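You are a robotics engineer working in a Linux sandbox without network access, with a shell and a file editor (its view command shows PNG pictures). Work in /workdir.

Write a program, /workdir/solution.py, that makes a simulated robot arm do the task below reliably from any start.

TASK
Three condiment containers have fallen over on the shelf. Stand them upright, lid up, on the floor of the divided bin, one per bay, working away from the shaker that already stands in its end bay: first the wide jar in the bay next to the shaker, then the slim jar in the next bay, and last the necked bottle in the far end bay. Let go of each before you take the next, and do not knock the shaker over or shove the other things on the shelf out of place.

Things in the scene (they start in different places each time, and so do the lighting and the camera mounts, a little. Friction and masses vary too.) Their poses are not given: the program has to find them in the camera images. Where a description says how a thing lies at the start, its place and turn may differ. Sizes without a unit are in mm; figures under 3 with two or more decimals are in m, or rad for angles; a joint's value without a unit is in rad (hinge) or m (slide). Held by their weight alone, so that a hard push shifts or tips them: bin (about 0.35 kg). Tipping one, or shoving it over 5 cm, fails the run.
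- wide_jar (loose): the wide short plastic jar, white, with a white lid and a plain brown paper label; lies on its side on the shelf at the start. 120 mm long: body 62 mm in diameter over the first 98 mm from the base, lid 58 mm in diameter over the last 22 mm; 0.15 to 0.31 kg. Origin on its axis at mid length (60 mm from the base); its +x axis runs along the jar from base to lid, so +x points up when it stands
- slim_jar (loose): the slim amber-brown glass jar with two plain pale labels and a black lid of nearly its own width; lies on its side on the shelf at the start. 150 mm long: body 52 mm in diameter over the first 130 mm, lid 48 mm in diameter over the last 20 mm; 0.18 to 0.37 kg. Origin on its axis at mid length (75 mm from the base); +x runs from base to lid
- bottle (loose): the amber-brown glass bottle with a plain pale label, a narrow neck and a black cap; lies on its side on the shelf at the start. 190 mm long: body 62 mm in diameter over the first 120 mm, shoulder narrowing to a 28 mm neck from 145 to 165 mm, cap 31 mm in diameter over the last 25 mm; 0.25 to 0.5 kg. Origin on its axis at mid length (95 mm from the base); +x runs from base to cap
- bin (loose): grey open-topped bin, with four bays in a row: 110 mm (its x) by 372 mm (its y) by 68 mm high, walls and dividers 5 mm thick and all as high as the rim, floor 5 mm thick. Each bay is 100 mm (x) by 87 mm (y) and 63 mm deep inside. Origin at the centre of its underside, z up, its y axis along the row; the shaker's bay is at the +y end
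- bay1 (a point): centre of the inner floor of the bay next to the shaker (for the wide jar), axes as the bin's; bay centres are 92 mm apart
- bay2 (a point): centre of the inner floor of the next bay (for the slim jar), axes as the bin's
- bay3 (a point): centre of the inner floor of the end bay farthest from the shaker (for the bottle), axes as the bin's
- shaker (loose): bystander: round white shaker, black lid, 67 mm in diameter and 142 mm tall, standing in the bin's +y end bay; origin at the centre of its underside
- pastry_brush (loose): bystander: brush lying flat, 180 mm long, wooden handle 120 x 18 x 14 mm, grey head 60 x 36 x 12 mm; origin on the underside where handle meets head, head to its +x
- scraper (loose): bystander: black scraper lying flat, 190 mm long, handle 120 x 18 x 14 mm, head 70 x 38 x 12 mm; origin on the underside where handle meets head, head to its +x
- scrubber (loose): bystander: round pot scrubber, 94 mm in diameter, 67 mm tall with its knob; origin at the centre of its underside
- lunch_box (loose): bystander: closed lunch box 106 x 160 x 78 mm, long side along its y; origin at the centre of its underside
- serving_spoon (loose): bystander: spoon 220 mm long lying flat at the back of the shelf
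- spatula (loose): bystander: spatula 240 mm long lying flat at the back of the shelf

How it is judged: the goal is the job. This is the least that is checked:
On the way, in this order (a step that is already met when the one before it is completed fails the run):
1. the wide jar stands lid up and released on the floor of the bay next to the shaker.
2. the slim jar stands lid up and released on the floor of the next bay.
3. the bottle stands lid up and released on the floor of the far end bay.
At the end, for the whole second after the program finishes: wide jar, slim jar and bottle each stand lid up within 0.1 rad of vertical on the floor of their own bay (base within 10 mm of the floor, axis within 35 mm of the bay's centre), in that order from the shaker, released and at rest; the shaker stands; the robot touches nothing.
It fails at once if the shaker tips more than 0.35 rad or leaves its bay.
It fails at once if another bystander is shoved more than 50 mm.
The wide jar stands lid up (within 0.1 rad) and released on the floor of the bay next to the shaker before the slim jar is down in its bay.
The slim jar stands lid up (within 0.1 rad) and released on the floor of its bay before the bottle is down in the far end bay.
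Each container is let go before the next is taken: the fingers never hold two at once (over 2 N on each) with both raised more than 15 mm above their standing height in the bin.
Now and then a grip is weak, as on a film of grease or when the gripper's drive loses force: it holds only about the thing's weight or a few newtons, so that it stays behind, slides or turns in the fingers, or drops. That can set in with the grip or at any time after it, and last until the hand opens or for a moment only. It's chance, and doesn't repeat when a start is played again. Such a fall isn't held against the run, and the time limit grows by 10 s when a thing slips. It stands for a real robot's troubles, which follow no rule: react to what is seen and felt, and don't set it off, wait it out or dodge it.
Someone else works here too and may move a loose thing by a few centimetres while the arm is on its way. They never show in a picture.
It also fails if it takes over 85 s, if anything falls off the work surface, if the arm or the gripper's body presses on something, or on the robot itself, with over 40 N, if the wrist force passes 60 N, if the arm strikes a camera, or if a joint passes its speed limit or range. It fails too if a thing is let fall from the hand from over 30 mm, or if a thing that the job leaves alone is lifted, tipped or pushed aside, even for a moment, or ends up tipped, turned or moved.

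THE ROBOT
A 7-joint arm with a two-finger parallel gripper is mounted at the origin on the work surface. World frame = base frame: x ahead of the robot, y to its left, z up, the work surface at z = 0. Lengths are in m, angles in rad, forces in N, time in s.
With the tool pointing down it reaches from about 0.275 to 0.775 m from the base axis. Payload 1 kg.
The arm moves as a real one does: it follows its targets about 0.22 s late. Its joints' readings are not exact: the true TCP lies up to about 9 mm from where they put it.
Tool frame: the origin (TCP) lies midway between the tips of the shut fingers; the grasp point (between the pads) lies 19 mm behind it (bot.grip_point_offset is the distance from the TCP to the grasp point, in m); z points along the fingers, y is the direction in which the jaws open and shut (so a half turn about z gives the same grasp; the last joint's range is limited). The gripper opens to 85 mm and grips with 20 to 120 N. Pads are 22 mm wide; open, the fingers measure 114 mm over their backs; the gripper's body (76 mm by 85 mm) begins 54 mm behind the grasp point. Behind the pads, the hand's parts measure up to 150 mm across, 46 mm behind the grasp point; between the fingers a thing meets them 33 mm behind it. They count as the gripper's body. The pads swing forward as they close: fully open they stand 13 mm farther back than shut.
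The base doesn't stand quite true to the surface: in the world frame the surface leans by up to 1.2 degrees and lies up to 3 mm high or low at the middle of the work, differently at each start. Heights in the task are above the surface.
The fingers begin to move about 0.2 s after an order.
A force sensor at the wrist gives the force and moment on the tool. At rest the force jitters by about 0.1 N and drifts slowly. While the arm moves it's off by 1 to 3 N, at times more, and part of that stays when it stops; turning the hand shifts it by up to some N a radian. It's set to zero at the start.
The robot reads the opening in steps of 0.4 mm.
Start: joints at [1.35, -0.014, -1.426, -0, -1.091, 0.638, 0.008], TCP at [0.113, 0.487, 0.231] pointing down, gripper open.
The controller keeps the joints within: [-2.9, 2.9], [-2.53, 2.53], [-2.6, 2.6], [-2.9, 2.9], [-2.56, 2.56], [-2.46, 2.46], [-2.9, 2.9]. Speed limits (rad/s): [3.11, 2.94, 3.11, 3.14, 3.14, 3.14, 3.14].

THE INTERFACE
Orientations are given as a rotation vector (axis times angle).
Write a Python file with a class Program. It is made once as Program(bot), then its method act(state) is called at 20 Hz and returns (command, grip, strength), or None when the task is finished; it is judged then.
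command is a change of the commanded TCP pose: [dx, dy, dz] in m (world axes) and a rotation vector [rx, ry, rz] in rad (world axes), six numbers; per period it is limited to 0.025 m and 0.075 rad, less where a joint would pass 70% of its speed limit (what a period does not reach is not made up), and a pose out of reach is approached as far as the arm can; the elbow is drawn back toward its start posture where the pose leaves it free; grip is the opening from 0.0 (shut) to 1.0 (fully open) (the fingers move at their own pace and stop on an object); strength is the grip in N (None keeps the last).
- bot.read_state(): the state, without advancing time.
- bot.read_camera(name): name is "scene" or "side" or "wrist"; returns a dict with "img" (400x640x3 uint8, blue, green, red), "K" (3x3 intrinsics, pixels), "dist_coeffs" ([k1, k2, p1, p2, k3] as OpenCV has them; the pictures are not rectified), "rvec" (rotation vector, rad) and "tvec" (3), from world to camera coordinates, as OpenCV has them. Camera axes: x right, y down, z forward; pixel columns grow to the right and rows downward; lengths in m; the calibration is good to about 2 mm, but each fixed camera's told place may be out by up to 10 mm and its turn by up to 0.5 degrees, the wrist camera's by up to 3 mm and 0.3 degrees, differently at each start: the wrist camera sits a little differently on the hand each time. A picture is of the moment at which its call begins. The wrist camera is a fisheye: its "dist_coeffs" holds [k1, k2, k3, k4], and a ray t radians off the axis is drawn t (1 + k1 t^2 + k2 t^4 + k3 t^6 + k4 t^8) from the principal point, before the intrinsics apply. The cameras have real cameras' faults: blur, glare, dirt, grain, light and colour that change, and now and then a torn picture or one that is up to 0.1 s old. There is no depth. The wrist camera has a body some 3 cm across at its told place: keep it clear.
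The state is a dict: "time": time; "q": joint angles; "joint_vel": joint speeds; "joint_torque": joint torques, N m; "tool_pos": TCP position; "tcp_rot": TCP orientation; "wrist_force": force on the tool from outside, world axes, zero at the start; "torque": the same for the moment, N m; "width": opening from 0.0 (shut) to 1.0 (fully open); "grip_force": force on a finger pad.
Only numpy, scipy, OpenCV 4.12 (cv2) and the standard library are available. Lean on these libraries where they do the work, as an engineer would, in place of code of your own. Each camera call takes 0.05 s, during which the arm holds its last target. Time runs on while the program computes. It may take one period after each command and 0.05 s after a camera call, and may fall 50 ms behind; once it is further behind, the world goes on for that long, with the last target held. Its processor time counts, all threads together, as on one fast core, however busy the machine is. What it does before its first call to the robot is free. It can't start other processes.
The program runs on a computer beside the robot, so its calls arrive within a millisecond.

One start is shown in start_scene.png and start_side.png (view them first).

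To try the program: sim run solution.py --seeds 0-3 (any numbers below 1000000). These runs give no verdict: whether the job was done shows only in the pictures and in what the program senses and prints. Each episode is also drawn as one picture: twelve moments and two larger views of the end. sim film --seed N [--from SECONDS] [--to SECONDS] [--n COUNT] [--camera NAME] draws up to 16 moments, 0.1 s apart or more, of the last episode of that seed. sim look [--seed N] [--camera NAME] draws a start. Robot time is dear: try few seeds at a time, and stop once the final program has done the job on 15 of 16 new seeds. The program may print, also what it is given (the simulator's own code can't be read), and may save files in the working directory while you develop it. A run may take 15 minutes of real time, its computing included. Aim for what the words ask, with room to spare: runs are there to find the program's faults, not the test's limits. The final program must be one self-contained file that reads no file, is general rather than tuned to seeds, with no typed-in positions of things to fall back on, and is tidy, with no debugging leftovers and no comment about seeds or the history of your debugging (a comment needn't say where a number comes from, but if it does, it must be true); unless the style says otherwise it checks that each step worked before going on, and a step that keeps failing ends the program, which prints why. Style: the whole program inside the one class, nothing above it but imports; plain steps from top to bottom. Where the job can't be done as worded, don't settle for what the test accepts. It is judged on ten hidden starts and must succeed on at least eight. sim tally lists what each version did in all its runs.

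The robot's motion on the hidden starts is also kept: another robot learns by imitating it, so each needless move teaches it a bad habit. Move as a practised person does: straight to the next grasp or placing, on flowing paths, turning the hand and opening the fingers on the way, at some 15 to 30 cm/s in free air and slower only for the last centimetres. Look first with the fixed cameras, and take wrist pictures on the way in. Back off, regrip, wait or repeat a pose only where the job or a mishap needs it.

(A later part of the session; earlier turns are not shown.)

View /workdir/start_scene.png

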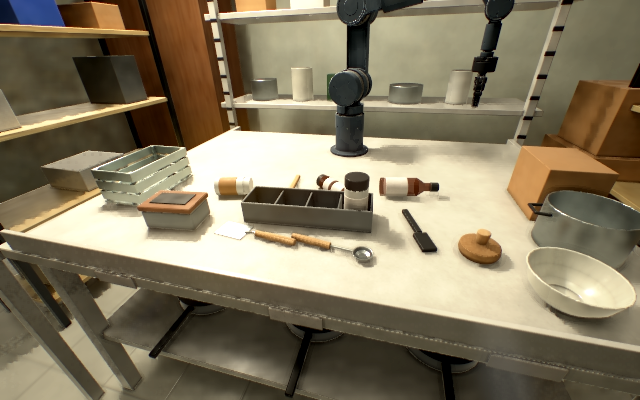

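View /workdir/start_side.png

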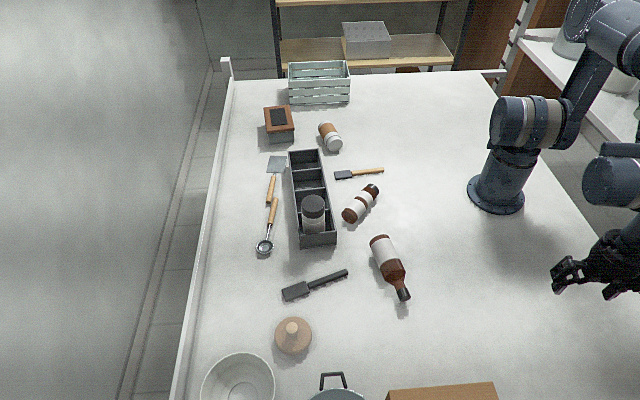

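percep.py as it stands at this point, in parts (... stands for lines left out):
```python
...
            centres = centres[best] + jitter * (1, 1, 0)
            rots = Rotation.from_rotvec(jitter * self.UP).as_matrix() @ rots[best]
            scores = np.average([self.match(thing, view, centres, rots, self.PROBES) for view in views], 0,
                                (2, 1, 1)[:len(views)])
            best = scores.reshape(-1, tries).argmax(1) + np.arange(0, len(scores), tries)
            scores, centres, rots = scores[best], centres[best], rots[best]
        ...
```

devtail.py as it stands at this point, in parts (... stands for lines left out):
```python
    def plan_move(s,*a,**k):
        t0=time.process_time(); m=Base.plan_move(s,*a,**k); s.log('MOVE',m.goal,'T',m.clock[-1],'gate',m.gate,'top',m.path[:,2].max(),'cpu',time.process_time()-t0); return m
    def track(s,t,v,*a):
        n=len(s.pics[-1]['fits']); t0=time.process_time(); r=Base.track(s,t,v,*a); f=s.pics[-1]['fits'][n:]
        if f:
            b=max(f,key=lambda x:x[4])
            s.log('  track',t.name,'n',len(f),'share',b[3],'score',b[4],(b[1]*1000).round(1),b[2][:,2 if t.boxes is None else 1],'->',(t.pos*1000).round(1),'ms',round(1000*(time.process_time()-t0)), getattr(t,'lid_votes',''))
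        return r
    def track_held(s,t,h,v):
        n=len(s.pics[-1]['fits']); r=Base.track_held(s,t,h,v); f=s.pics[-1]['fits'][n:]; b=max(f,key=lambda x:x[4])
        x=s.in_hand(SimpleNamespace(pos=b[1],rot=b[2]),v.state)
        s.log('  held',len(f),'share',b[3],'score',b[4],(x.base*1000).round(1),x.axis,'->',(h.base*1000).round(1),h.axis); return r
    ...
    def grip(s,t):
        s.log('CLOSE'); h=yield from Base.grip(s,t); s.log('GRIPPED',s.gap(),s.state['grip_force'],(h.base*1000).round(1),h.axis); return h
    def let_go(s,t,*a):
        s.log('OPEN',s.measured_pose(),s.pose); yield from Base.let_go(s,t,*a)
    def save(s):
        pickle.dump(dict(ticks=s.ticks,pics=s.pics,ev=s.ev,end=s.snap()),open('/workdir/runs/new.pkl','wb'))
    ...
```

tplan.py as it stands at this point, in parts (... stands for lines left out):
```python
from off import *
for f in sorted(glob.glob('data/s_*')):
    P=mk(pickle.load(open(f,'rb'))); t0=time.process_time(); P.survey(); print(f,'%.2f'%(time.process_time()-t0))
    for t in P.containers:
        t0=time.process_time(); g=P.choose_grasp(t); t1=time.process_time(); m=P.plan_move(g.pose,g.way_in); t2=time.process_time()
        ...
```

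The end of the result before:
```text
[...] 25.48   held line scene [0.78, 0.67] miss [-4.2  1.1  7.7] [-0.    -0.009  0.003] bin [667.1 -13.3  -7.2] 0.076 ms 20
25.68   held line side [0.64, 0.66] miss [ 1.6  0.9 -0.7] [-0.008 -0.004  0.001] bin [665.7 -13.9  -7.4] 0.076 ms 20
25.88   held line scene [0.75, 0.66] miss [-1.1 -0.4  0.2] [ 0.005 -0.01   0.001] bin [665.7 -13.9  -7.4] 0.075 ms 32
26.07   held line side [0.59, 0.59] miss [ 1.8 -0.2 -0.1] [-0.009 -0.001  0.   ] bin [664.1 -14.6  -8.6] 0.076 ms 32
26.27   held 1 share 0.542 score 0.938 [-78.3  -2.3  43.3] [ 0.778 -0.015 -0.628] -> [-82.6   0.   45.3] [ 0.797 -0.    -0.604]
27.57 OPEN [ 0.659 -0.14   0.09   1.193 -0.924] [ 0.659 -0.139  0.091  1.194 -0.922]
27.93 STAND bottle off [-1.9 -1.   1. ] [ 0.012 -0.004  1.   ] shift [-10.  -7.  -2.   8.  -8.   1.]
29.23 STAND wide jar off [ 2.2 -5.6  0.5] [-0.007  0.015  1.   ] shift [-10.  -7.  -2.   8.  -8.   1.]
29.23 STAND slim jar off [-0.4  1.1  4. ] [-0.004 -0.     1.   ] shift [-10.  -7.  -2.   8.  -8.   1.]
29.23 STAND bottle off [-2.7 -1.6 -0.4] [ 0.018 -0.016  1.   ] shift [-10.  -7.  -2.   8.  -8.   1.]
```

View /workdir/pics/film_36_2.png

```bash
cd /workdir; python3 off.py 2 2.5 4.5; cp m.png m1.png; python3 off.py 2 10.5 17.2 2
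```

View /workdir/m1.png

View /workdir/m.png

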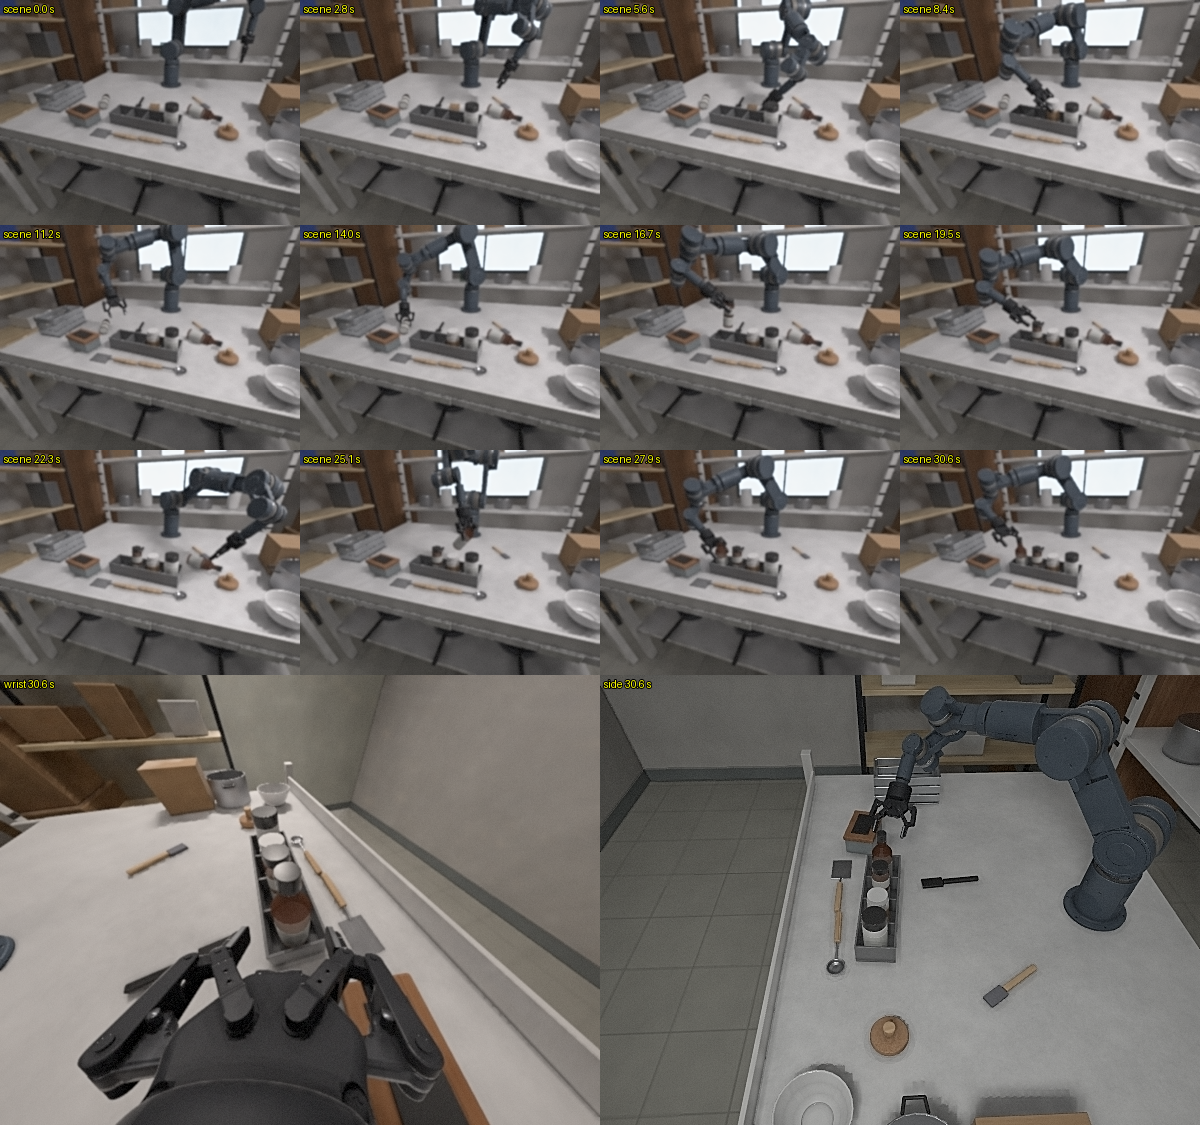

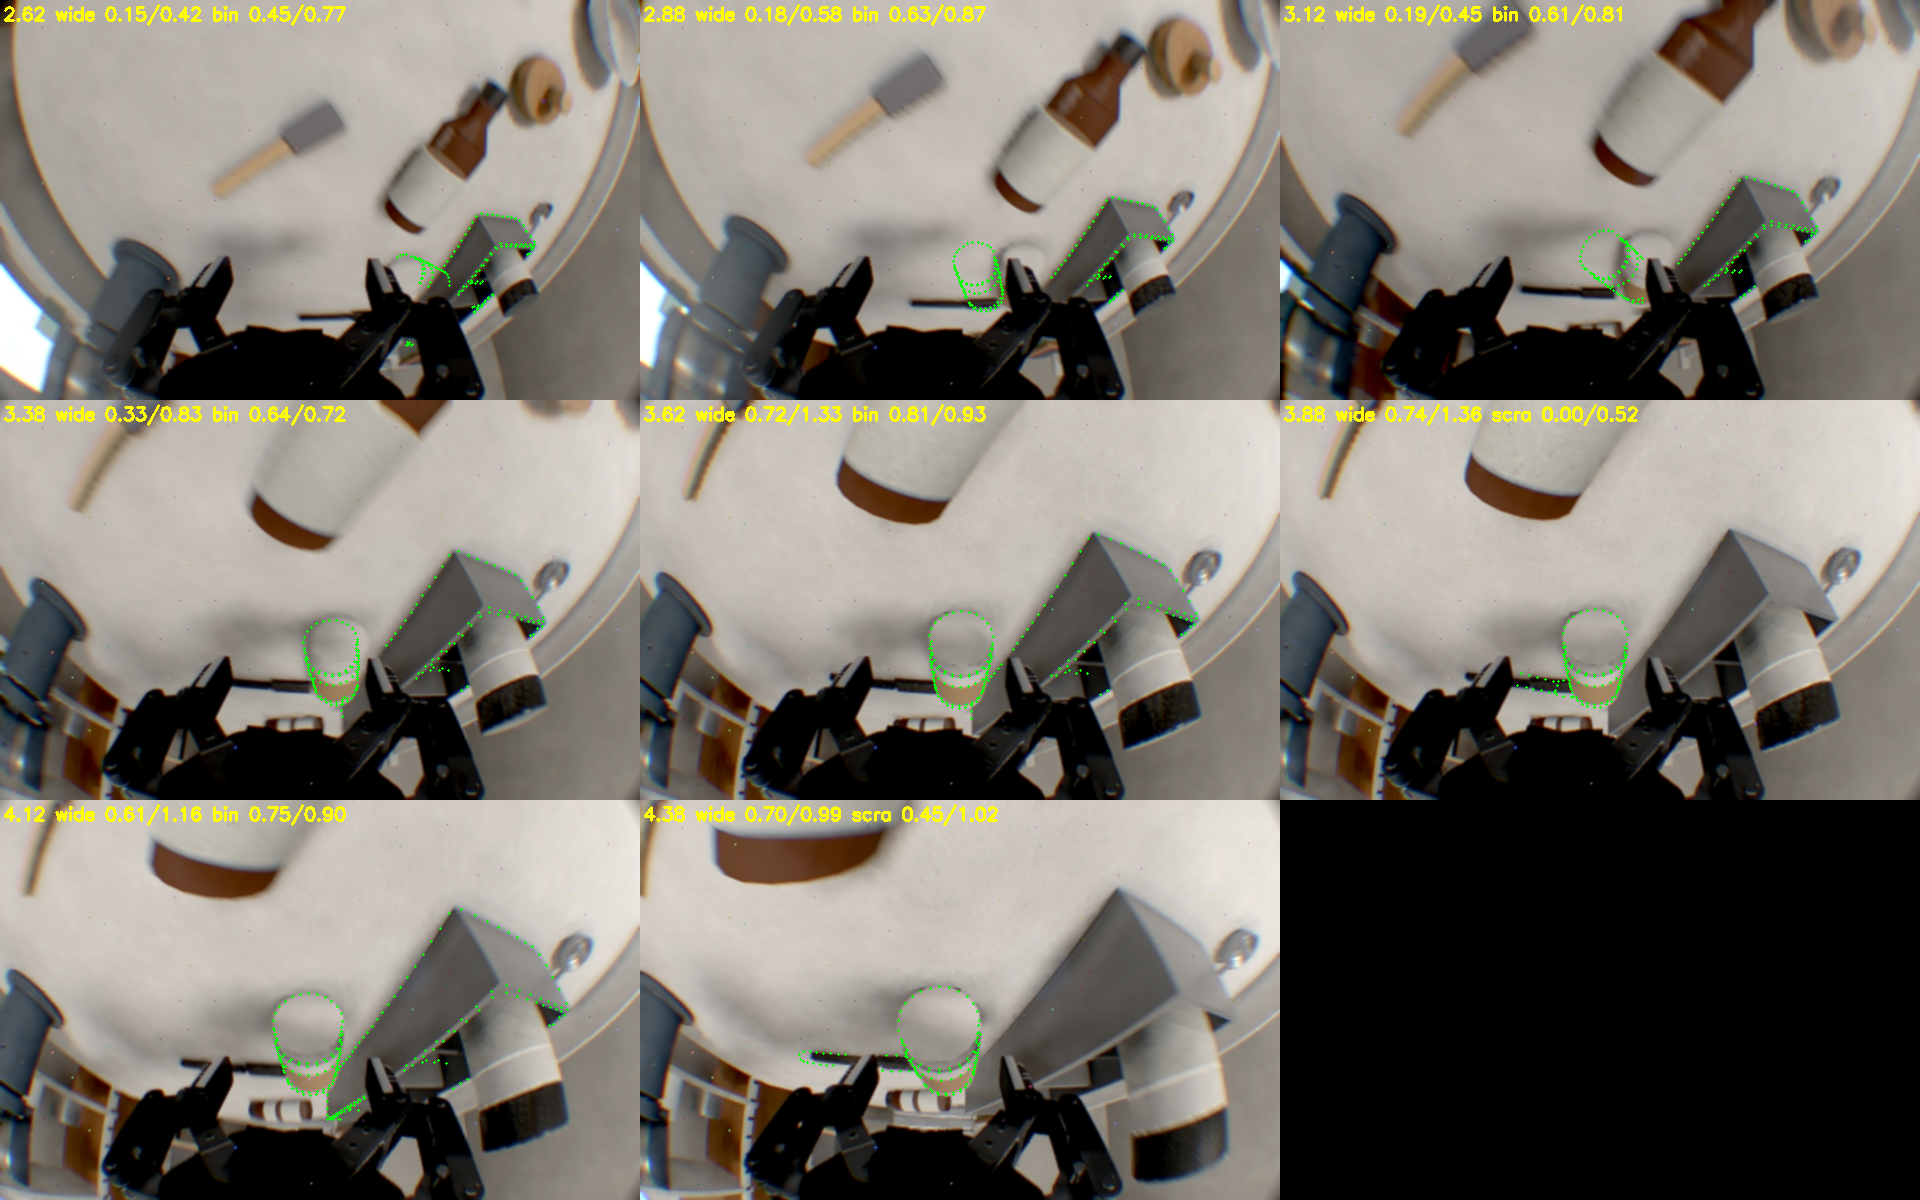

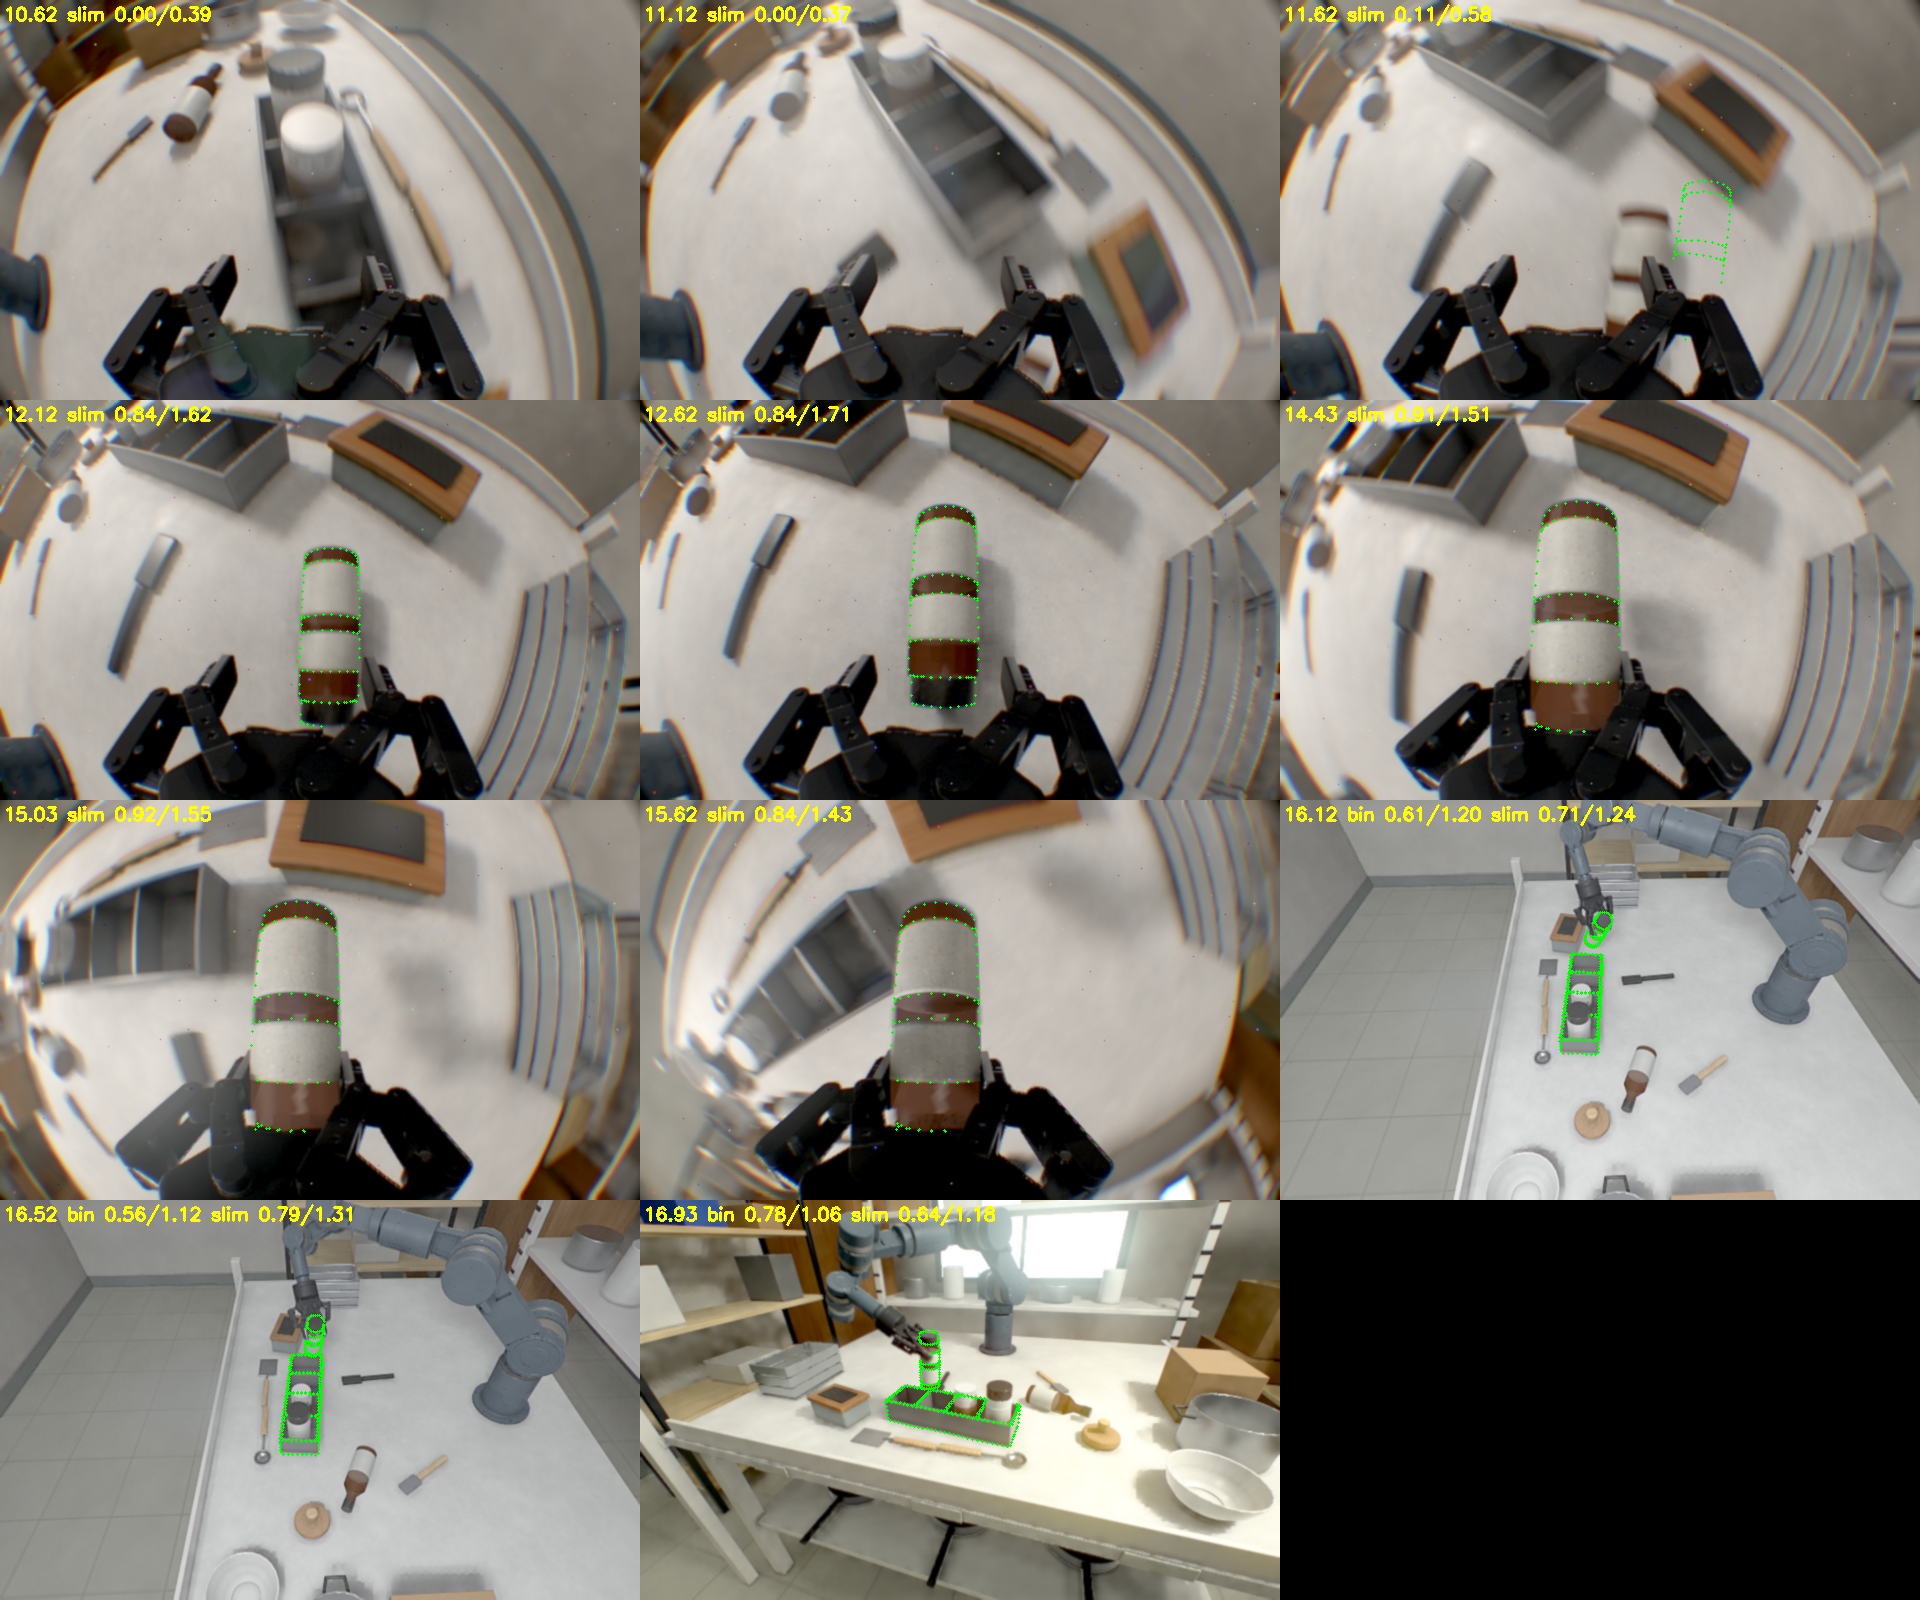

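```bash
cd /workdir; python3 - <<'E'
s=open('solution.py').read()
def sub(a,b,new):
    global s
    i=s.index(a); j=s.index(b,i); s=s[:i]+new+s[j:]
def rep(a,b):
    global s
    assert a in s,a
    s=s.replace(a,b)
sub("    def job(","    # ------------------------------------------------------------------ choosing",'''    def job(self):
        try:
            self.survey()
            for thing in self.containers:
                yield from self.stand_in_bay(thing)
            yield from self.withdraw()
            views = self.fixed_views()
            for thing in self.containers:
                self.check_standing(thing, views)
            print("All three stand in their bays.")
        except self.Mishap as reason:
            print(f"Stopped: {reason}.")

    def stand_in_bay(self, thing):
        for _ in range(5):
            try:
                grasp = yield from self.reach_for(thing)
                held = yield from self.grip(thing)
                yield from self.carry(thing, held, grasp)
                views = yield from self.let_go(thing)
                self.check_standing(thing, views)
                return
            except self.Mishap as reason:
                print(f"At {self.state['time']:.1f} s: {reason}.")
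                yield from self.let_go(thing)
                yield from self.find_again(thing)
                if self.in_bay(thing):
                    return
        raise self.Mishap(f"the {thing.name} could not be stood in its bay in five tries")

    def survey(self):
        """Find everything with the fixed cameras."""
        for _ in range(3):
            views, self.things, self.bin_share, missing = self.fixed_views(), [], {}, None
            for thing in (self.lunch_box, self.bin, self.scrubber, self.bottle, self.slim, self.wide, self.brush,
                          self.scraper):
                rest = (thing.radius, self.LYING) if thing in self.containers else (thing.centre[2], np.eye(3))
                found = self.find(thing, views if thing in (self.bin, self.wide) else views[:1], *rest)
                thing.pos, thing.rot = found.pos, found.rot
                if found.share < .45 and thing in (self.bin, *self.containers):
                    missing = thing
                    break
                if thing is self.bin:
                    for view in views:
                        self.register(view)
                self.erase(thing, views)
                self.things.append(thing)
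            if not missing:
                return self.vote_on_lid(2 * self.lid_by_shading(views[0]) + .8 * self.lid_by_shading(views[1]))
        raise self.Mishap(f"the {missing.name} is not to be seen")

    def reach_for(self, thing):
        """Move the open hand around a container, following it with the wrist camera."""
        grasp = self.choose_grasp(thing)
        move = self.plan_move(grasp.pose, grasp.way_in)
        thing.sightings, pictures, next_picture = [], 0, 0.
        while not move.done:
            to_go = np.linalg.norm(self.measured_pose()[:3] - move.goal[:3])
            if move.time > move.left_at:
                self.opening = grasp.opening
            if self.state["time"] >= next_picture and .04 < to_go < .22 and (self.in_wrist_view(thing) or move.waited):
                next_picture = self.state["time"] + (.24 if self.settled(thing) else .14)
                view = self.take_picture("wrist")
                self.track(thing, view)
                near = [other for other in self.others(thing) if self.distance(other, move.goal[:3]) < .1]
                if near:
                    self.track(near[pictures % len(near)], view)
                pictures += 1
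                move.goal = self.grasp_pose(thing, grasp, move.goal[3])
                change = np.abs(move.goal - move.path[-1])
                entered = move.time > move.gate
                if (change[:3].max() > .06 or change[3] > .6 or entered and np.abs(self.lag(move)[:3]).max() > .012
                        or self.grasp_room(thing, grasp.opening, move.goal) < min(grasp.room - .003, .004)):
                    self.way_out = grasp.way_in * entered * max(0, 1 - np.linalg.norm(self.pose - move.goal) / .075)
                    grasp = self.choose_grasp(thing)
                    move = self.plan_move(grasp.pose, grasp.way_in)
            yield self.advance(move, self.settled(thing) and grasp.room > -.002)
            if move.waited > 2:
                self.way_out = np.zeros(3)
                raise self.Mishap(f"the wrist camera sees no way to the {thing.name}")
            if self.push(move) > 12:
                self.pose, self.way_out = self.measured_pose(), grasp.way_in
                raise self.Mishap(f"the hand met something on its way to the {thing.name}")
        self.way_out = grasp.way_in
        grasp.centre = self.centre(thing)
        yield from self.wait(lambda: np.linalg.norm(self.measured_pose()[:3] - self.pose[:3]) < .007, .6)
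        return grasp

    def grip(self, thing):
        """Close the fingers. Returns the container's pose in the hand."""
        self.opening = 0.
        yield self.step_to(self.pose)
        for view in self.fixed_views():
            self.register(view)
        yield from self.wait(lambda: self.state["grip_force"] > .6 * self.STRENGTH, .8)
        if abs(self.gap() - 2 * thing.radius) > .008:
            raise self.Mishap(f"the fingers closed to {1000 * self.gap():.0f} mm on the {thing.name}")
        if self.state["grip_force"] < .3 * self.STRENGTH:
            raise self.Mishap(f"the grip on the {thing.name} is weak")
        self.way_out = .035 * self.UP
        return self.in_hand(thing, self.state)

    def carry(self, thing, held, grasp):
        """Take the container to the floor of its bay, or back to the shelf if it needs a new grip."""
        back = False
        for tries in range(8):
            goal = self.place_pose(thing, held, grasp.place_heading)
            back = back or tries > 4 or self.room(goal, self.gap(), self.others(thing)) < (.003 if tries else -.005)
            if back:
                outcome = yield from self.lower(thing, held, self.shelf_pose(thing, held, grasp), .02 * self.UP, False)
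            else:
                outcome = yield from self.lower(thing, held, goal, .09 * self.UP, True)
            if outcome == "down":
                self.put_in_hand(thing, held, self.state)
                if back:
                    raise self.Mishap(f"the {thing.name} is back on the shelf for a new grip")
                return
            print(f"At {self.state['time']:.1f} s: the {thing.name} {outcome}.")
            self.way_out = .025 * self.UP * (outcome == "met the rim")
            yield from self.find_in_hand(thing, held)
            back = back or outcome == "slipped" and (np.linalg.norm(self.pose - grasp.pose)
                                                     < .5 * np.linalg.norm(self.pose - goal))
        raise self.Mishap(f"the {thing.name} keeps slipping")

    def lower(self, thing, held, goal, way_in, into_bay):
        """Move the held container to a goal and set it down, watching it in the hand. Returns what came of that."""
        move = self.plan_move(goal, way_in, thing, held)
        fixes, gap, doubts = {"side": [], "scene": []}, self.gap(), 0
        pictures, next_picture = 0, self.state["time"] + .45
        while not move.done and self.push(move) < 5:
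            to_go = self.measured_pose() - move.goal
            if self.state["time"] >= next_picture and (move.time <= move.gate or to_go[2] > .08):
                near = into_bay and not doubts and np.linalg.norm(to_go[:2]) < .2 and abs(to_go[4]) < .8
                view = self.take_picture(("scene", "side", "scene", "side", "wrist")[pictures % 5] if near else "wrist")
                pictures += near
                if view.camera == "wrist":
                    doubts = 0 if self.still_held(thing, held, view) else doubts + 1
                else:
                    self.line_up(thing, held, view, fixes)
                    move.goal = self.place_pose(thing, held, goal[3])
                next_picture = view.time + (.09 if doubts else .19 if near else .29)
            if doubts > 1 or abs(self.gap() - gap) > .004:
                return "slipped"
            yield self.advance(move, not doubts and (not into_bay or self.lined_up(fixes) or move.waited > 1.5))

        for _ in range(20):
            if self.push(move) > 3.5 or abs(self.gap() - gap) > .004:
                break
            yield self.step_to(self.pose - (0, 0, .001, 0, 0))
        yield self.step_to(np.r_[self.pose[:2], self.measured_pose()[2] + .0005, self.pose[3:]])
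        return "met the rim" if into_bay and self.pose[2] > move.goal[2] + .02 else "down"

    def let_go(self, thing):
        """Open the fingers, and use that time for a look with the fixed cameras. Returns their views."""
        opening = min(self.FULL_OPENING, 2 * thing.radius + .022)
        if self.opening == 0:
            self.opening, self.way_out = opening, -.06 * self.rotation(self.pose)[:, 2]
        yield self.step_to(self.pose)
        views = self.fixed_views()
        for view in views:
            self.register(view)
        for other in (self.lunch_box, *self.containers[self.containers.index(thing) + 1:]):
            self.locate_again(other, views)
        yield from self.wait(lambda: self.gap() > self.opening - .012, 1.2)
        return views

    def withdraw(self, rise=0.):
        """Take the hand clear of whatever is between the fingers."""
        out = self.pose + np.r_[1.2 * self.way_out, 0, 0]
        move = self.timed_move(np.r_[np.linspace(self.pose, out, 12), np.linspace(out, out + (0, 0, rise, 0, 0), 12)])
        while not move.done:
            yield self.advance(move, True)
        self.way_out = np.zeros(3)
        yield from self.wait(lambda: np.linalg.norm(self.measured_pose()[:3] - self.pose[:3]) < .01, .5)

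    def check_standing(self, thing, views):
        thing.rot = np.eye(3)
        share, _ = self.fit(thing, views, self.others(thing), (.008, .008, .004, .1, .1, .001))
        if share < .35 or not self.in_bay(thing):
            raise self.Mishap(f"the {thing.name} is not seen standing in its bay")

    def in_bay(self, thing):
        offset = thing.pos - self.bay(thing)
        return thing.rot[2, 2] > np.cos(.15) and np.hypot(*offset[:2]) < .035 and abs(offset[2]) < .015

    def bay(self, thing):
        return self.bin.pos + self.bin.rot @ (0, self.BAY_Y[self.containers.index(thing)], self.FLOOR)

    def others(self, thing):
        return [other for other in self.things if other is not thing]

    # ------------------------------------------------------------------ after a mishap

    def find_in_hand(self, thing, held):
        """Find out how a container sits in the fingers after it has moved in them."""
        yield from self.wait(lambda: np.abs(self.state["joint_vel"]).max() < .1 or self.gap() < .02, .5)
        views = [self.take_picture("wrist"), *self.fixed_views()]
        yield self.step_to(self.pose)
        if self.gap() < .02:
            raise self.Mishap(f"the {thing.name} has left the fingers")
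        self.put_in_hand(thing, held, views[0].state)
        hand = Rotation.from_rotvec(views[0].state["tcp_rot"]).as_matrix()
        pads = views[0].state["tool_pos"] - self.bot.grip_point_offset * hand[:, 2]
        rots = Rotation.from_rotvec(np.linspace(-1.5, 1.5, 31)[:, None] * hand[:, 1]).as_matrix() @ thing.rot
        slides, rots = self.combine(np.mgrid[.05:thing.length:.01, -.012:.025:.012].reshape(2, -1).T, rots)
        centres = pads + (thing.centre[2] - slides[:, :1]) * rots[..., 2] + slides[:, 1:] * hand[:, 2]
        guesses = [(self.centre(thing), thing.rot)]
        for first in (0, 2):
            guesses += self.search(thing, views[first:] + views[:first], centres, rots, 3, hand.T[[0, 2, 1]])
        turns = .02 + .1 * np.abs(hand[:, 1])
        best = max((self.refine(thing, views, [self.bin], *guess, (.006, .006, .006, *turns)) for guess in guesses),
                   key=lambda result: result.share)
        thing.pos, thing.rot = best.pos, best.rot
        seen = self.in_hand(thing, views[0].state)
        held.base, held.axis = seen.base, seen.axis

    def shelf_pose(self, thing, held, grasp):
        """The hand pose that sets the container down where it was taken, lying or standing as is nearer."""
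        shelf = self.shelf_level * self.UP + grasp.centre * (1, 1, 0)
        poses = np.array([self.pose_for(held, thing.length / 2, shelf + height * self.UP, grasp.pose[3], elevation)
                          for height, elevation in ((thing.radius, np.pi * grasp.flipped), (thing.length / 2, np.pi / 2))])
        cost = np.abs(poses[:, 4] - self.pose[4]) + self.cramp(self.room(poses, self.gap(), self.others(thing)))
        return poses[cost.argmin()]

    def find_again(self, thing):
        """Search for a container that may now lie or stand on the shelf, or be on or in the bin."""
        for rise in (0., .08, .1):
            yield from self.withdraw(rise)
            views = [*self.fixed_views(), self.take_picture("wrist")]
            for other in self.others(thing):
                if other is not self.bin:
                    self.erase(other, views[:2])
            results = []
            for first in range(3):
                ordered = views[first:] + views[:first]
                results += [self.find(thing, ordered, thing.radius, self.LYING),
                            self.find(thing, ordered, thing.length / 2, np.eye(3)), self.find_at_bin(thing, ordered)]
                best = max(results, key=lambda result: result.score)
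                if best.share > .6:
                    break
            if best.share > .5:
                thing.pos, thing.rot, thing.sightings = best.pos, best.rot, []
                if thing is self.wide and abs(thing.rot[2, 2]) < .5:
                    thing.lid_votes = 0.
                    self.vote_on_lid(sum(self.lid_by_shading(view) for view in views))
                return
        raise self.Mishap(f"the {thing.name} is not to be seen")

    def find_at_bin(self, thing, views):
        """The best pose of a container that stands or leans in a bay, or rests on the rim."""
        count, results = 3000, []
        bays = self.bin.pos + np.array([(0, y, self.FLOOR) for y in self.BAY_Y]) @ self.bin.rot.T
        for most_tilt in (0., .7, np.pi):
            tilt, turn = self.rng.uniform((most_tilt / 4, 0), (most_tilt, 2 * np.pi), (count, 2)).T
            rots = Rotation.from_euler("ZY", np.c_[turn, tilt]).as_matrix()
            if most_tilt < 1:
                bases = bays[self.rng.integers(3, size=count)] + self.rng.uniform(-.022, .022, (count, 3)) * (1, 1, 0)
                centres = bases + thing.radius * np.sin(tilt)[:, None] * self.UP + thing.length / 2 * rots[..., 2]
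            else:
                centres = self.bin.pos + self.rng.uniform((-.1, -.22, .05), (.1, .12, .11), (count, 3)) @ self.bin.rot.T
            freedom = .02 if not most_tilt else .15
            results += [self.refine(thing, views, self.others(thing), *guess, (.01, .01, .006, freedom, freedom, .15))
                        for guess in self.search(thing, views, centres, rots, 3)]
        return max(results, key=lambda result: result.score)

''')
rep('''    PERIOD, SPEED''','''    LYING = Rotation.from_rotvec((0, np.pi / 2, 0)).as_matrix()
    PERIOD, SPEED''')
rep("        self.bin_share = {}\n        self.steps","        self.things, self.bin_share, self.shelf_level = [], {}, 0.\n        self.steps")
rep("self.grasp_room(thing, SimpleNamespace(opening=o), picks)","self.grasp_room(thing, opening, picks)"); rep("picks) for o in openings","picks) for opening in openings")
rep("def grasp_room(self, thing, grasp, poses)","def grasp_room(self, thing, opening, poses)"); rep("(0, .03, .06)]), grasp.opening,","(0, .03, .06)]), opening,")
rep("points[..., 2] - .15), points[..., 2] + .02)","points[..., 2] - .15),\n                          points[..., 2] - self.shelf_level + .012)")
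rep("        standing = bool(axis[2] > .97)\n","        standing = bool(axis[2] > .97)\n")
rep("scale * .4 * way_in + bump","scale * (.4 if held else .7) * way_in + bump")
rep("def timed_move(self, poses, entry_speed,","def timed_move(self, poses, entry_speed=SPEED,")
rep("        lag = move.goal - move.path[-1] - move.offset\n","        lag = self.lag(move)\n")
rep("    def step_to(",'''    def lag(self, move):
        return move.goal - move.path[-1] - move.offset

    def step_to(''')
rep("return origins[:, -1], rot","return origins, rot"); rep("pos, rot, jacobian = self.kinematics(q)","origins, rot, jacobian = self.kinematics(q)"); rep("poses[:, :3] - pos, turn","poses[:, :3] - origins[:, -1], turn")
rep('"""TCP positions, rotations and Jacobians for rows of joint angles."""','"""Joint positions (the last is the TCP), hand rotations and Jacobians for rows of joint angles."""')
sub("    def track(self","    def settled(",'''    def in_wrist_view(self, thing):
        x, y, z = self.in_hand(thing, self.state, self.centre(thing)) - self.WRIST_CAMERA
        return -.7 * z < x < z and abs(y) < z

    def track(self, thing, view):
        """Update a resting thing's pose from a wrist picture. The middle one of three sightings counts."""
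        start = thing.sightings[-1] if thing.sightings else thing
        seen = self.locate(thing, [view], start, (.01, .01, .008, .01, .01, .1), thing.good_share)
        if seen.share < .4 or seen.score < .9 and thing is not self.bin:
            return
        seen.time = view.time
        thing.sightings = [old for old in thing.sightings[-2:] if view.time - old.time < 1] + [seen]
        long_axis = 2 if thing.boxes is None else 1
        marks = np.array([np.r_[s.pos, s.pos + .1 * s.rot[:, long_axis]] for s in thing.sightings])
        apart = np.linalg.norm(marks[:, None] - marks, axis=2).sum(1) - 1e-4 * np.arange(len(marks))
        thing.pos, thing.rot = thing.sightings[apart.argmin()].pos, thing.sightings[apart.argmin()].rot
        if thing in self.containers and abs(thing.rot[2, 2]) < .05 and thing.pos[2] < thing.radius + .03:
            self.shelf_level = thing.pos[2] - thing.radius
        if thing is self.wide and abs(thing.rot[2, 2]) < .5:
            self.vote_on_lid(0 * self.lid_by_shading(view))

    def locate_again(self, thing, views):
        """Update a resting thing's pose from both fixed cameras at once, which also gives its height."""
        before = thing.pos, thing.rot
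        if self.fit(thing, views, self.others(thing), (.015, .015, .01, .005, .005, .05), 2)[0] < .5:
            thing.pos, thing.rot = before

''')
sub("    def settled(","    def line_up(",'''    def settled(self, thing):
        """Whether the last two sightings are fresh and agree with the pose in use."""
        recent = thing.sightings[-2:]
        return (len(recent) == 2 and self.state["time"] - recent[-1].time < .6
                and all(np.linalg.norm(seen.pos - thing.pos) < .009 for seen in recent))

    def still_held(self, thing, held, view):
        """Whether a wrist picture shows the container where it should be in the hand."""
        self.put_in_hand(thing, held, view.state)
        seen = self.refine(thing, [view], [], self.centre(thing), thing.rot, (.004, .004, .004, .05, .05, .05))
        ends = np.array([[.04], [thing.length]])
        moved = np.linalg.norm(seen.pos + ends * seen.rot[:, 2] - thing.pos - ends * thing.rot[:, 2], axis=1).max()
        return seen.share > .3 and moved < .01

''')
sub("        self.put_in_hand(thing, held, view.state)\n        if not self.register(view)","        across = np.cross(",'''        self.put_in_hand(thing, held, view.state)
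        before = self.bin.pos
        if not self.register(view):
            return
        if self.bin.pos is not before:
            fixes.update(side=[], scene=[])
        seen = self.locate(thing, [view], thing, (.008, .008, .008, .03, .03, .03), .5)
        if seen.share < .45:
            return
        expected = thing.pos + .02 * thing.rot[:, 2]
        miss = seen.pos + .02 * seen.rot[:, 2] - expected
''')
rep("""        for seen in filter(None, fixes.values()):
            place = np.median([pos for _, pos in (seen + seen[-1:])[:3]], 0)
            rows.append(seen[-1][0])
            values.append(seen[-1][0] @ (place - self.bin.pos))
""","""        for recent in filter(None, fixes.values()):
            place = np.median([pos for _, pos in (recent + recent[-1:])[:3]], 0)
            rows.append(recent[-1][0])
            values.append(recent[-1][0] @ (place - self.bin.pos))
""")
sub("    def lined_up(","    def put_in_hand(",'''    def lined_up(self, fixes):
        """Whether both fixed cameras have given two fixes, and their latest agree with the bin's place."""
        return all(len(recent) > 1 and abs(recent[-1][0][0] @ (recent[-1][1] - self.bin.pos)) < .004
                   for recent in fixes.values())

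    def in_hand(self, thing, state, point=None):
        """A container's base and axis in the tool frame, where the jaws centre it."""
        to_hand = Rotation.from_rotvec(state["tcp_rot"]).inv()
        if point is not None:
            return to_hand.apply(point - state["tool_pos"])
        axis = to_hand.apply(thing.rot[:, 2]) * (1, 0, 1)
        return SimpleNamespace(base=to_hand.apply(thing.pos - state["tool_pos"]) * (1, 0, 1),
                               axis=axis / np.linalg.norm(axis))

''')
rep("def lid_evidence(","def lid_by_shading(")
sub("    def register(","    # ------------------------------------------------------------------ finding",'''    def register(self, view):
        """Shift a fixed camera so that it sees the bin where that is known to be, or follow a bin that was moved."""
        usual = self.bin_share.get(view.camera)
        seen = self.locate(self.bin, [view], self.bin, (.01, .01, .005, .003, .003, .03), .8 * (usual or .7))
        if seen.share < .7 * self.bin_share.setdefault(view.camera, seen.share):
            return False
        shift = self.bin.pos - seen.pos
        if usual and np.linalg.norm(shift) > .015:
            self.bin.pos, self.bin.rot, self.bin.sightings = seen.pos, seen.rot, []
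        else:
            self.camera_shift[view.camera] += shift
            view.eye += shift
            self.bin.rot = Rotation.from_matrix([self.bin.rot, seen.rot]).mean().as_matrix()
        return True

''')
rep("""        return SimpleNamespace(camera=camera,""","""        joints = self.kinematics(np.array([state["q"]]))[0][0]
        arm = np.linspace(joints[:5], joints[1:6], 5).reshape(-1, 3)
        hand = np.r_[hand, np.c_[arm, np.full(len(arm), .06)]]
        return SimpleNamespace(camera=camera,""")
sub("        if not len(grid):","    def combine(",'''        if not len(grid):
            return SimpleNamespace(pos=thing.pos, rot=thing.rot, share=0., score=0.)
        turns = 1 if thing.boxes is None and abs(rot[2, 2]) > .99 else 20 if thing.reach < .15 else 32
        rots = Rotation.from_rotvec(np.arange(turns)[:, None] * 2 * np.pi / turns * self.UP).as_matrix() @ rot
        return max((self.refine(thing, views, self.others(thing), *guess, (.01, .01, .004, .005, .005, .15))
                    for guess in self.search(thing, views, *self.combine(grid, rots), 5)), key=lambda r: r.score)

    def locate(self, thing, views, start, spread, good_share):
        """Fit a thing from a start pose, and search the surroundings if that fit is not good."""
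        centre, others = start.pos + start.rot @ thing.centre, self.others(thing)
        results = [self.refine(thing, views, others, centre, start.rot, spread)]
        if results[0].share < good_share:
            grid = centre + np.mgrid[-.06:.061:.012, -.06:.061:.012, 0:1].reshape(3, -1).T
            rots = Rotation.from_rotvec(np.linspace(-.04, .04, 7)[:, None] / thing.reach * self.UP).as_matrix()
            results += [self.refine(thing, views, others, *guess, spread)
                        for guess in self.search(thing, views, *self.combine(grid, rots @ start.rot), 2)]
        return max(results, key=lambda result: result.share + .5 * result.score + .1 * (result is results[0]))

''')
rep("at a height. Returns its score.","at a height.")
rep("def search(self, thing, views, centres, rots, count):\n        \"\"\"The few best distinct poses near the given ones, as (centre, rot).\"\"\"",
"def search(self, thing, views, centres, rots, count, axes=np.eye(3)):\n        \"\"\"The few best distinct (centre, rot) near the given ones, shifted along two axes and turned about a third.\"\"\"")
rep("centres[best] + jitter * (1, 1, 0)","centres[best] + jitter[:, :2] @ axes[:2]"); rep("from_rotvec(jitter * self.UP)","from_rotvec(jitter[:, 2:] * axes[2])")
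rep("(2, 1)[:len(views)])","(2, 1, 1)[:len(views)])")
sub("    def refine(","    def measure_edges(",'''    def refine(self, thing, views, others, centre, rot, spread):
        """Fit a guessed pose to each view in turn, ending with the first, and score it by edges and looks."""
        trial = self.Thing(**vars(thing))
        trial.pos, trial.rot = centre - rot @ thing.centre, rot
        marks, weights = [], []
        for view in views[::-1]:
            share, count = self.fit(trial, [view], others, spread)
            marks.append((share, self.match(thing, view, self.centre(trial)[None], trial.rot[None], self.PROBES)[0]))
            weights.append(min(count, 80) + 1)
        share, look = np.average(marks, 0, weights)
        return SimpleNamespace(pos=trial.pos, rot=trial.rot, share=share, score=share + look)

    def fit(self, thing, views, others, spread, reach=1):
        """Move the thing until its edges lie on those in the pictures. Returns the share found and the number sought.

        spread says how far the pose may be out: shifts, then turns about the centre, in world axes."""
        total, firmness = np.zeros(6), np.diag(np.array(spread) ** -2.)
        for window in np.geomspace(reach * thing.reach / 10, .002, 2 + reach):
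            centre = self.centre(thing)
            rows = np.concatenate([self.measure_edges(thing, view, others, window) for view in views])
            if len(rows) < 20:
                return 0., len(rows)
            jacobian, (error, strength, worth) = rows[:, :6], rows[:, 6:].T
            tolerance = np.maximum(.4 * window * np.linalg.norm(jacobian[:, :3], axis=1), .7)
            change = np.zeros(6)
            for scale in (3, 2, 1, 1):
                weight = strength * worth / (1 + ((error - jacobian @ change) / (scale * tolerance)) ** 2) ** 2 / 4
                change = np.linalg.solve((jacobian.T * weight) @ jacobian + firmness,
                                         jacobian.T @ (weight * error) - firmness @ total)
            total += change
            thing.rot = Rotation.from_rotvec(change[3:]).as_matrix() @ thing.rot
            thing.pos = centre + change[:3] - thing.rot @ thing.centre
        return np.average(strength * (np.abs(error - jacobian @ change) < 1.7 * tolerance), weights=worth), len(rows)

''')
rep("self.bin.good_score, self.scrubber.good_score = 0., .9","self.wide.lid_votes = 0.\n        self.bin.good_share = self.scrubber.good_share = 0.")
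rep("good_score=1.25","good_share=.6")
open('solution.py','w').write(s)

s=open('devtail.py').read()
sub("    def track_held","    def line_up","""    def still_held(s,t,h,v):
        n=len(s.pics[-1]['fits']); r=Base.still_held(s,t,h,v); b=s.pics[-1]['fits'][-1]
        x=s.in_hand(SimpleNamespace(pos=b[1],rot=b[2]),v.state)
        s.log('  held' if r else 'DOUBT','share',b[3],'score',b[4],((x.base-h.base)*1000).round(1),x.axis-h.axis); return r
    def find_in_hand(s,t,h):
        b,a=h.base,h.axis; yield from Base.find_in_hand(s,t,h); s.log('INHAND',(b*1000).round(1),a,'->',(h.base*1000).round(1),h.axis,[round(float(f[3]),2) for f in s.pics[-1]['fits']])
    def find_again(s,t):
        yield from Base.find_again(s,t); s.log('FOUND',t.name,t.pos,t.rot[:,2],sorted([(round(float(f[4]),2),round(float(f[3]),2)) for f in s.pics[-1]['fits']])[::-1][:6])
    def locate_again(s,t,v):
        p=t.pos; Base.locate_again(s,t,v); s.log('  track again',t.name,(p*1000).round(1),(t.pos*1000).round(1))
""")
rep("yield from Base.let_go(s,t,*a)","return (yield from Base.let_go(s,t,*a))")
rep("s.pics[-1]['fits'][n:]\n        s.log('  held line'","s.pics[-1]['fits'][n:]\n        s.log('  held line'")
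open('devtail.py','w').write(s)
E
sed -i "s/P=mk(pickle.load(open(f,'rb'))); t0/P=mk(pickle.load(open(f,'rb'))); t0/" tplan.py; export OMP_NUM_THREADS=1 OPENBLAS_NUM_THREADS=1; python3 tplan.py | tail -76;  ./go.sh 3 4 5
```

```text
data/s_00.pkl 0.93
  wide jar A a0.45 s0.091 o85 room 21/44/17 psi 0.79>1.48 T 4.5 3.5 top 0.23 0.20 marg 0.81 q3max -1.02 cpu 21 12
  slim jar A a0.55 s0.100 o80 room 27/20/26 psi 1.48>1.48 T 2.9 3.2 top 0.12 0.21 marg 0.81 q3max -0.88 cpu 27 14
  bottle   A a0.65 s0.104 o85 room 32/18/30 psi 1.22>1.18 T 3.5 3.8 top 0.20 0.20 marg 0.83 q3max -0.57 cpu 25 13
data/s_01.pkl 0.90
  wide jar A a0.55 s0.091 o85 room 33/38/17 psi 0.82>1.33 T 2.9 3.6 top 0.23 0.25 marg 0.80 q3max -0.58 cpu 20 11
  slim jar A a0.55 s0.100 o80 room 26/27/26 psi 2.16>1.63 T 3.1 3.4 top 0.12 0.20 marg 0.42 q3max -0.98 cpu 26 13
  bottle   A a0.55 s0.104 o85 room 33/27/30 psi 1.96>1.63 T 3.0 3.2 top 0.20 0.21 marg 0.52 q3max -0.79 cpu 28 14
data/s_02.pkl 0.82
  wide jar A a0.55 s0.091 o85 room 19/47/17 psi 1.70>1.50 T 3.5 3.2 top 0.23 0.20 marg 0.86 q3max -1.05 cpu 21 12
  slim jar B a0.55 s0.100 o80 room 27/27/15 psi 0.45>-1.64 T 3.1 4.0 top 0.12 0.20 marg 0.86 q3max -0.64 cpu 27 14
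  bottle   A a0.65 s0.104 o85 room 32/12/30 psi 1.17>1.20 T 4.1 3.6 top 0.23 0.19 marg 0.57 q3max -0.41 cpu 26 14
data/s_03.pkl 0.80
  wide jar B a0.45 s0.091 o85 room 31/46/17 psi 1.07>-2.21 T 2.7 5.0 top 0.23 0.19 marg 0.40 q3max -1.24 cpu 20 12
  slim jar B a0.55 s0.100 o80 room 27/29/15 psi -1.60>-1.61 T 3.1 3.2 top 0.11 0.19 marg 0.80 q3max -0.76 cpu 27 14
  bottle   B a0.65 s0.104 o85 room 25/24/19 psi -1.52>-1.61 T 3.1 3.2 top 0.20 0.19 marg 0.77 q3max -0.55 cpu 28 14
data/s_04.pkl 1.56
  wide jar A a0.65 s0.086 o85 room 33/39/12 psi -1.28>1.28 T 3.6 4.5 top 0.23 0.26 marg 0.93 q3max -1.05 cpu 23 14
  slim jar B a0.55 s0.100 o80 room 27/22/15 psi 1.48>-1.57 T 2.2 4.8 top 0.12 0.20 marg 0.70 q3max -0.78 cpu 45 23
  bottle   B a0.55 s0.104 o85 room 33/27/15 psi -0.93>-1.87 T 2.9 3.4 top 0.13 0.21 marg 0.48 q3max -0.69 cpu 46 24
data/s_05.pkl 0.98
  wide jar B a0.55 s0.091 o85 room 20/26/17 psi -1.02>-2.20 T 3.4 3.7 top 0.23 0.19 marg 0.70 q3max -1.24 cpu 19 11
  slim jar A a0.65 s0.100 o80 room 26/27/26 psi -1.66>1.24 T 2.4 4.5 top 0.12 0.19 marg 0.83 q3max -1.25 cpu 27 13
  bottle   A a0.55 s0.104 o85 room 34/30/30 psi 1.16>1.54 T 2.8 3.2 top 0.13 0.20 marg 0.85 q3max -0.74 cpu 26 13
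data/s_06.pkl 1.03
  wide jar B a0.65 s0.086 o85 room 31/36/12 psi 0.24>-1.47 T 4.6 3.9 top 0.23 0.18 marg 0.27 q3max -1.04 cpu 20 11
  slim jar B a0.55 s0.100 o80 room 27/20/14 psi 0.65>-1.77 T 3.8 4.4 top 0.19 0.19 marg 0.27 q3max -1.04 cpu 27 13
  bottle   B a0.55 s0.104 o85 room 33/26/30 psi -1.11>-1.47 T 3.1 3.2 top 0.20 0.21 marg 0.63 q3max -0.85 cpu 28 14
data/s_07.pkl 1.01
  wide jar B a0.65 s0.086 o85 room 32/38/12 psi 0.63>-1.58 T 3.8 4.2 top 0.23 0.18 marg 0.30 q3max -1.01 cpu 43 25
  slim jar B a0.55 s0.100 o80 room 27/21/15 psi -1.13>-1.58 T 3.0 3.3 top 0.19 0.19 marg 0.85 q3max -0.96 cpu 55 27
  bottle   B a0.55 s0.104 o85 room 34/29/30 psi -1.91>-1.58 T 2.9 3.3 top 0.13 0.21 marg 1.01 q3max -0.79 cpu 52 26
data/s_08.pkl 1.47
  wide jar A a0.65 s0.086 o85 room 15/-1/12 psi 1.96>1.62 T 2.7 3.7 top 0.26 0.25 marg 0.79 q3max -1.15 cpu 24 19
  slim jar B a0.55 s0.100 o80 room 27/24/15 psi -0.50>-1.52 T 3.4 3.5 top 0.12 0.20 marg 0.29 q3max -0.93 cpu 28 14
  bottle   B a0.55 s0.104 o85 room 34/28/30 psi -1.57>-1.52 T 3.0 3.2 top 0.20 0.21 marg 0.74 q3max -0.83 cpu 29 14
data/s_09.pkl 0.69
  wide jar A a0.65 s0.091 o85 room 34/42/17 psi 1.18>1.62 T 4.3 3.4 top 0.23 0.18 marg 0.77 q3max -1.14 cpu 23 13
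  slim jar B a0.55 s0.100 o80 room 25/22/15 psi 1.30>-1.52 T 2.1 4.7 top 0.12 0.23 marg 0.63 q3max -0.92 cpu 29 14
  bottle   B a0.65 s0.104 o85 room 27/17/22 psi -1.23>-1.52 T 3.6 4.2 top 0.20 0.27 marg 0.62 q3max -0.82 cpu 25 13
data/s_10.pkl 0.76
  wide jar A a0.65 s0.086 o85 room 22/9/12 psi 2.50>1.50 T 2.9 3.7 top 0.26 0.22 marg 0.88 q3max -1.15 cpu 20 12
  slim jar A a0.65 s0.100 o80 room 26/24/26 psi -1.08>1.20 T 4.0 4.2 top 0.12 0.19 marg 0.88 q3max -0.93 cpu 26 14
  bottle   A a0.55 s0.104 o85 room 34/19/30 psi 2.15>1.50 T 3.0 3.3 top 0.13 0.21 marg 0.53 q3max -0.84 cpu 29 14
data/s_11.pkl 2.29
  wide jar B a0.45 s0.091 o85 room 17/37/17 psi 1.43>-2.26 T 4.9 5.3 top 0.23 0.20 marg 0.51 q3max -0.80 cpu 37 22
  slim jar B a0.55 s0.100 o80 room 27/28/15 psi -1.40>-1.66 T 3.1 3.2 top 0.12 0.21 marg 0.56 q3max -1.28 cpu 52 26
  bottle   A a0.65 s0.104 o85 room 15/14/30 psi 1.00>1.18 T 4.0 3.6 top 0.23 0.20 marg 0.60 q3max -0.41 cpu 51 25
seed 3: ran (27.33 s, 0.28 s of it while the program computed)
  peaks (forces smoothed over 0.04 s; joint_speed as a share of its limit): {'wrist_N': 23.11, 'joint_speed': 0.41}; upsets: ['wide_jar was moved 25 mm at 1.3 s']
  printed:
    All three stand in their bays.
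seed 3 drawn, picture: /workdir/pics/film_37_3.png
1 run
seed 4: ran (28.62 s, 0.38 s of it while the program computed)
  peaks (forces smoothed over 0.04 s; joint_speed as a share of its limit): {'wrist_N': 20.5, 'joint_speed': 0.5}
  printed:
    All three stand in their bays.
seed 4 drawn, picture: /workdir/pics/film_38_4.png
1 run
seed 5: ran (33.34 s, 0.89 s of it while the program computed)
  peaks (forces smoothed over 0.04 s; joint_speed as a share of its limit): {'wrist_N': 20.19, 'joint_speed': 0.47}
  printed:
    At 12.3 s: the slim jar slipped.
    At 14.4 s: the slim jar is back on the shelf for a new grip.
    All three stand in their bays.
seed 5 drawn, picture: /workdir/pics/film_39_5.png
1 run
Traceback (most recent call last):
  File "/workdir/tplan.py", line 3, in <module>
    P=mk(pickle.load(open(f,'rb'))); t0=time.process_time(); P.survey(); print(f,'%.2f'%(time.process_time()-t0))
                                                             ~~~~~~~~^^
  File "/workdir/solution.py", line 111, in survey
    raise self.Mishap(f"the {missing.name} is not to be seen")
solution.Program.Mishap: the wide jar is not to be seen
```

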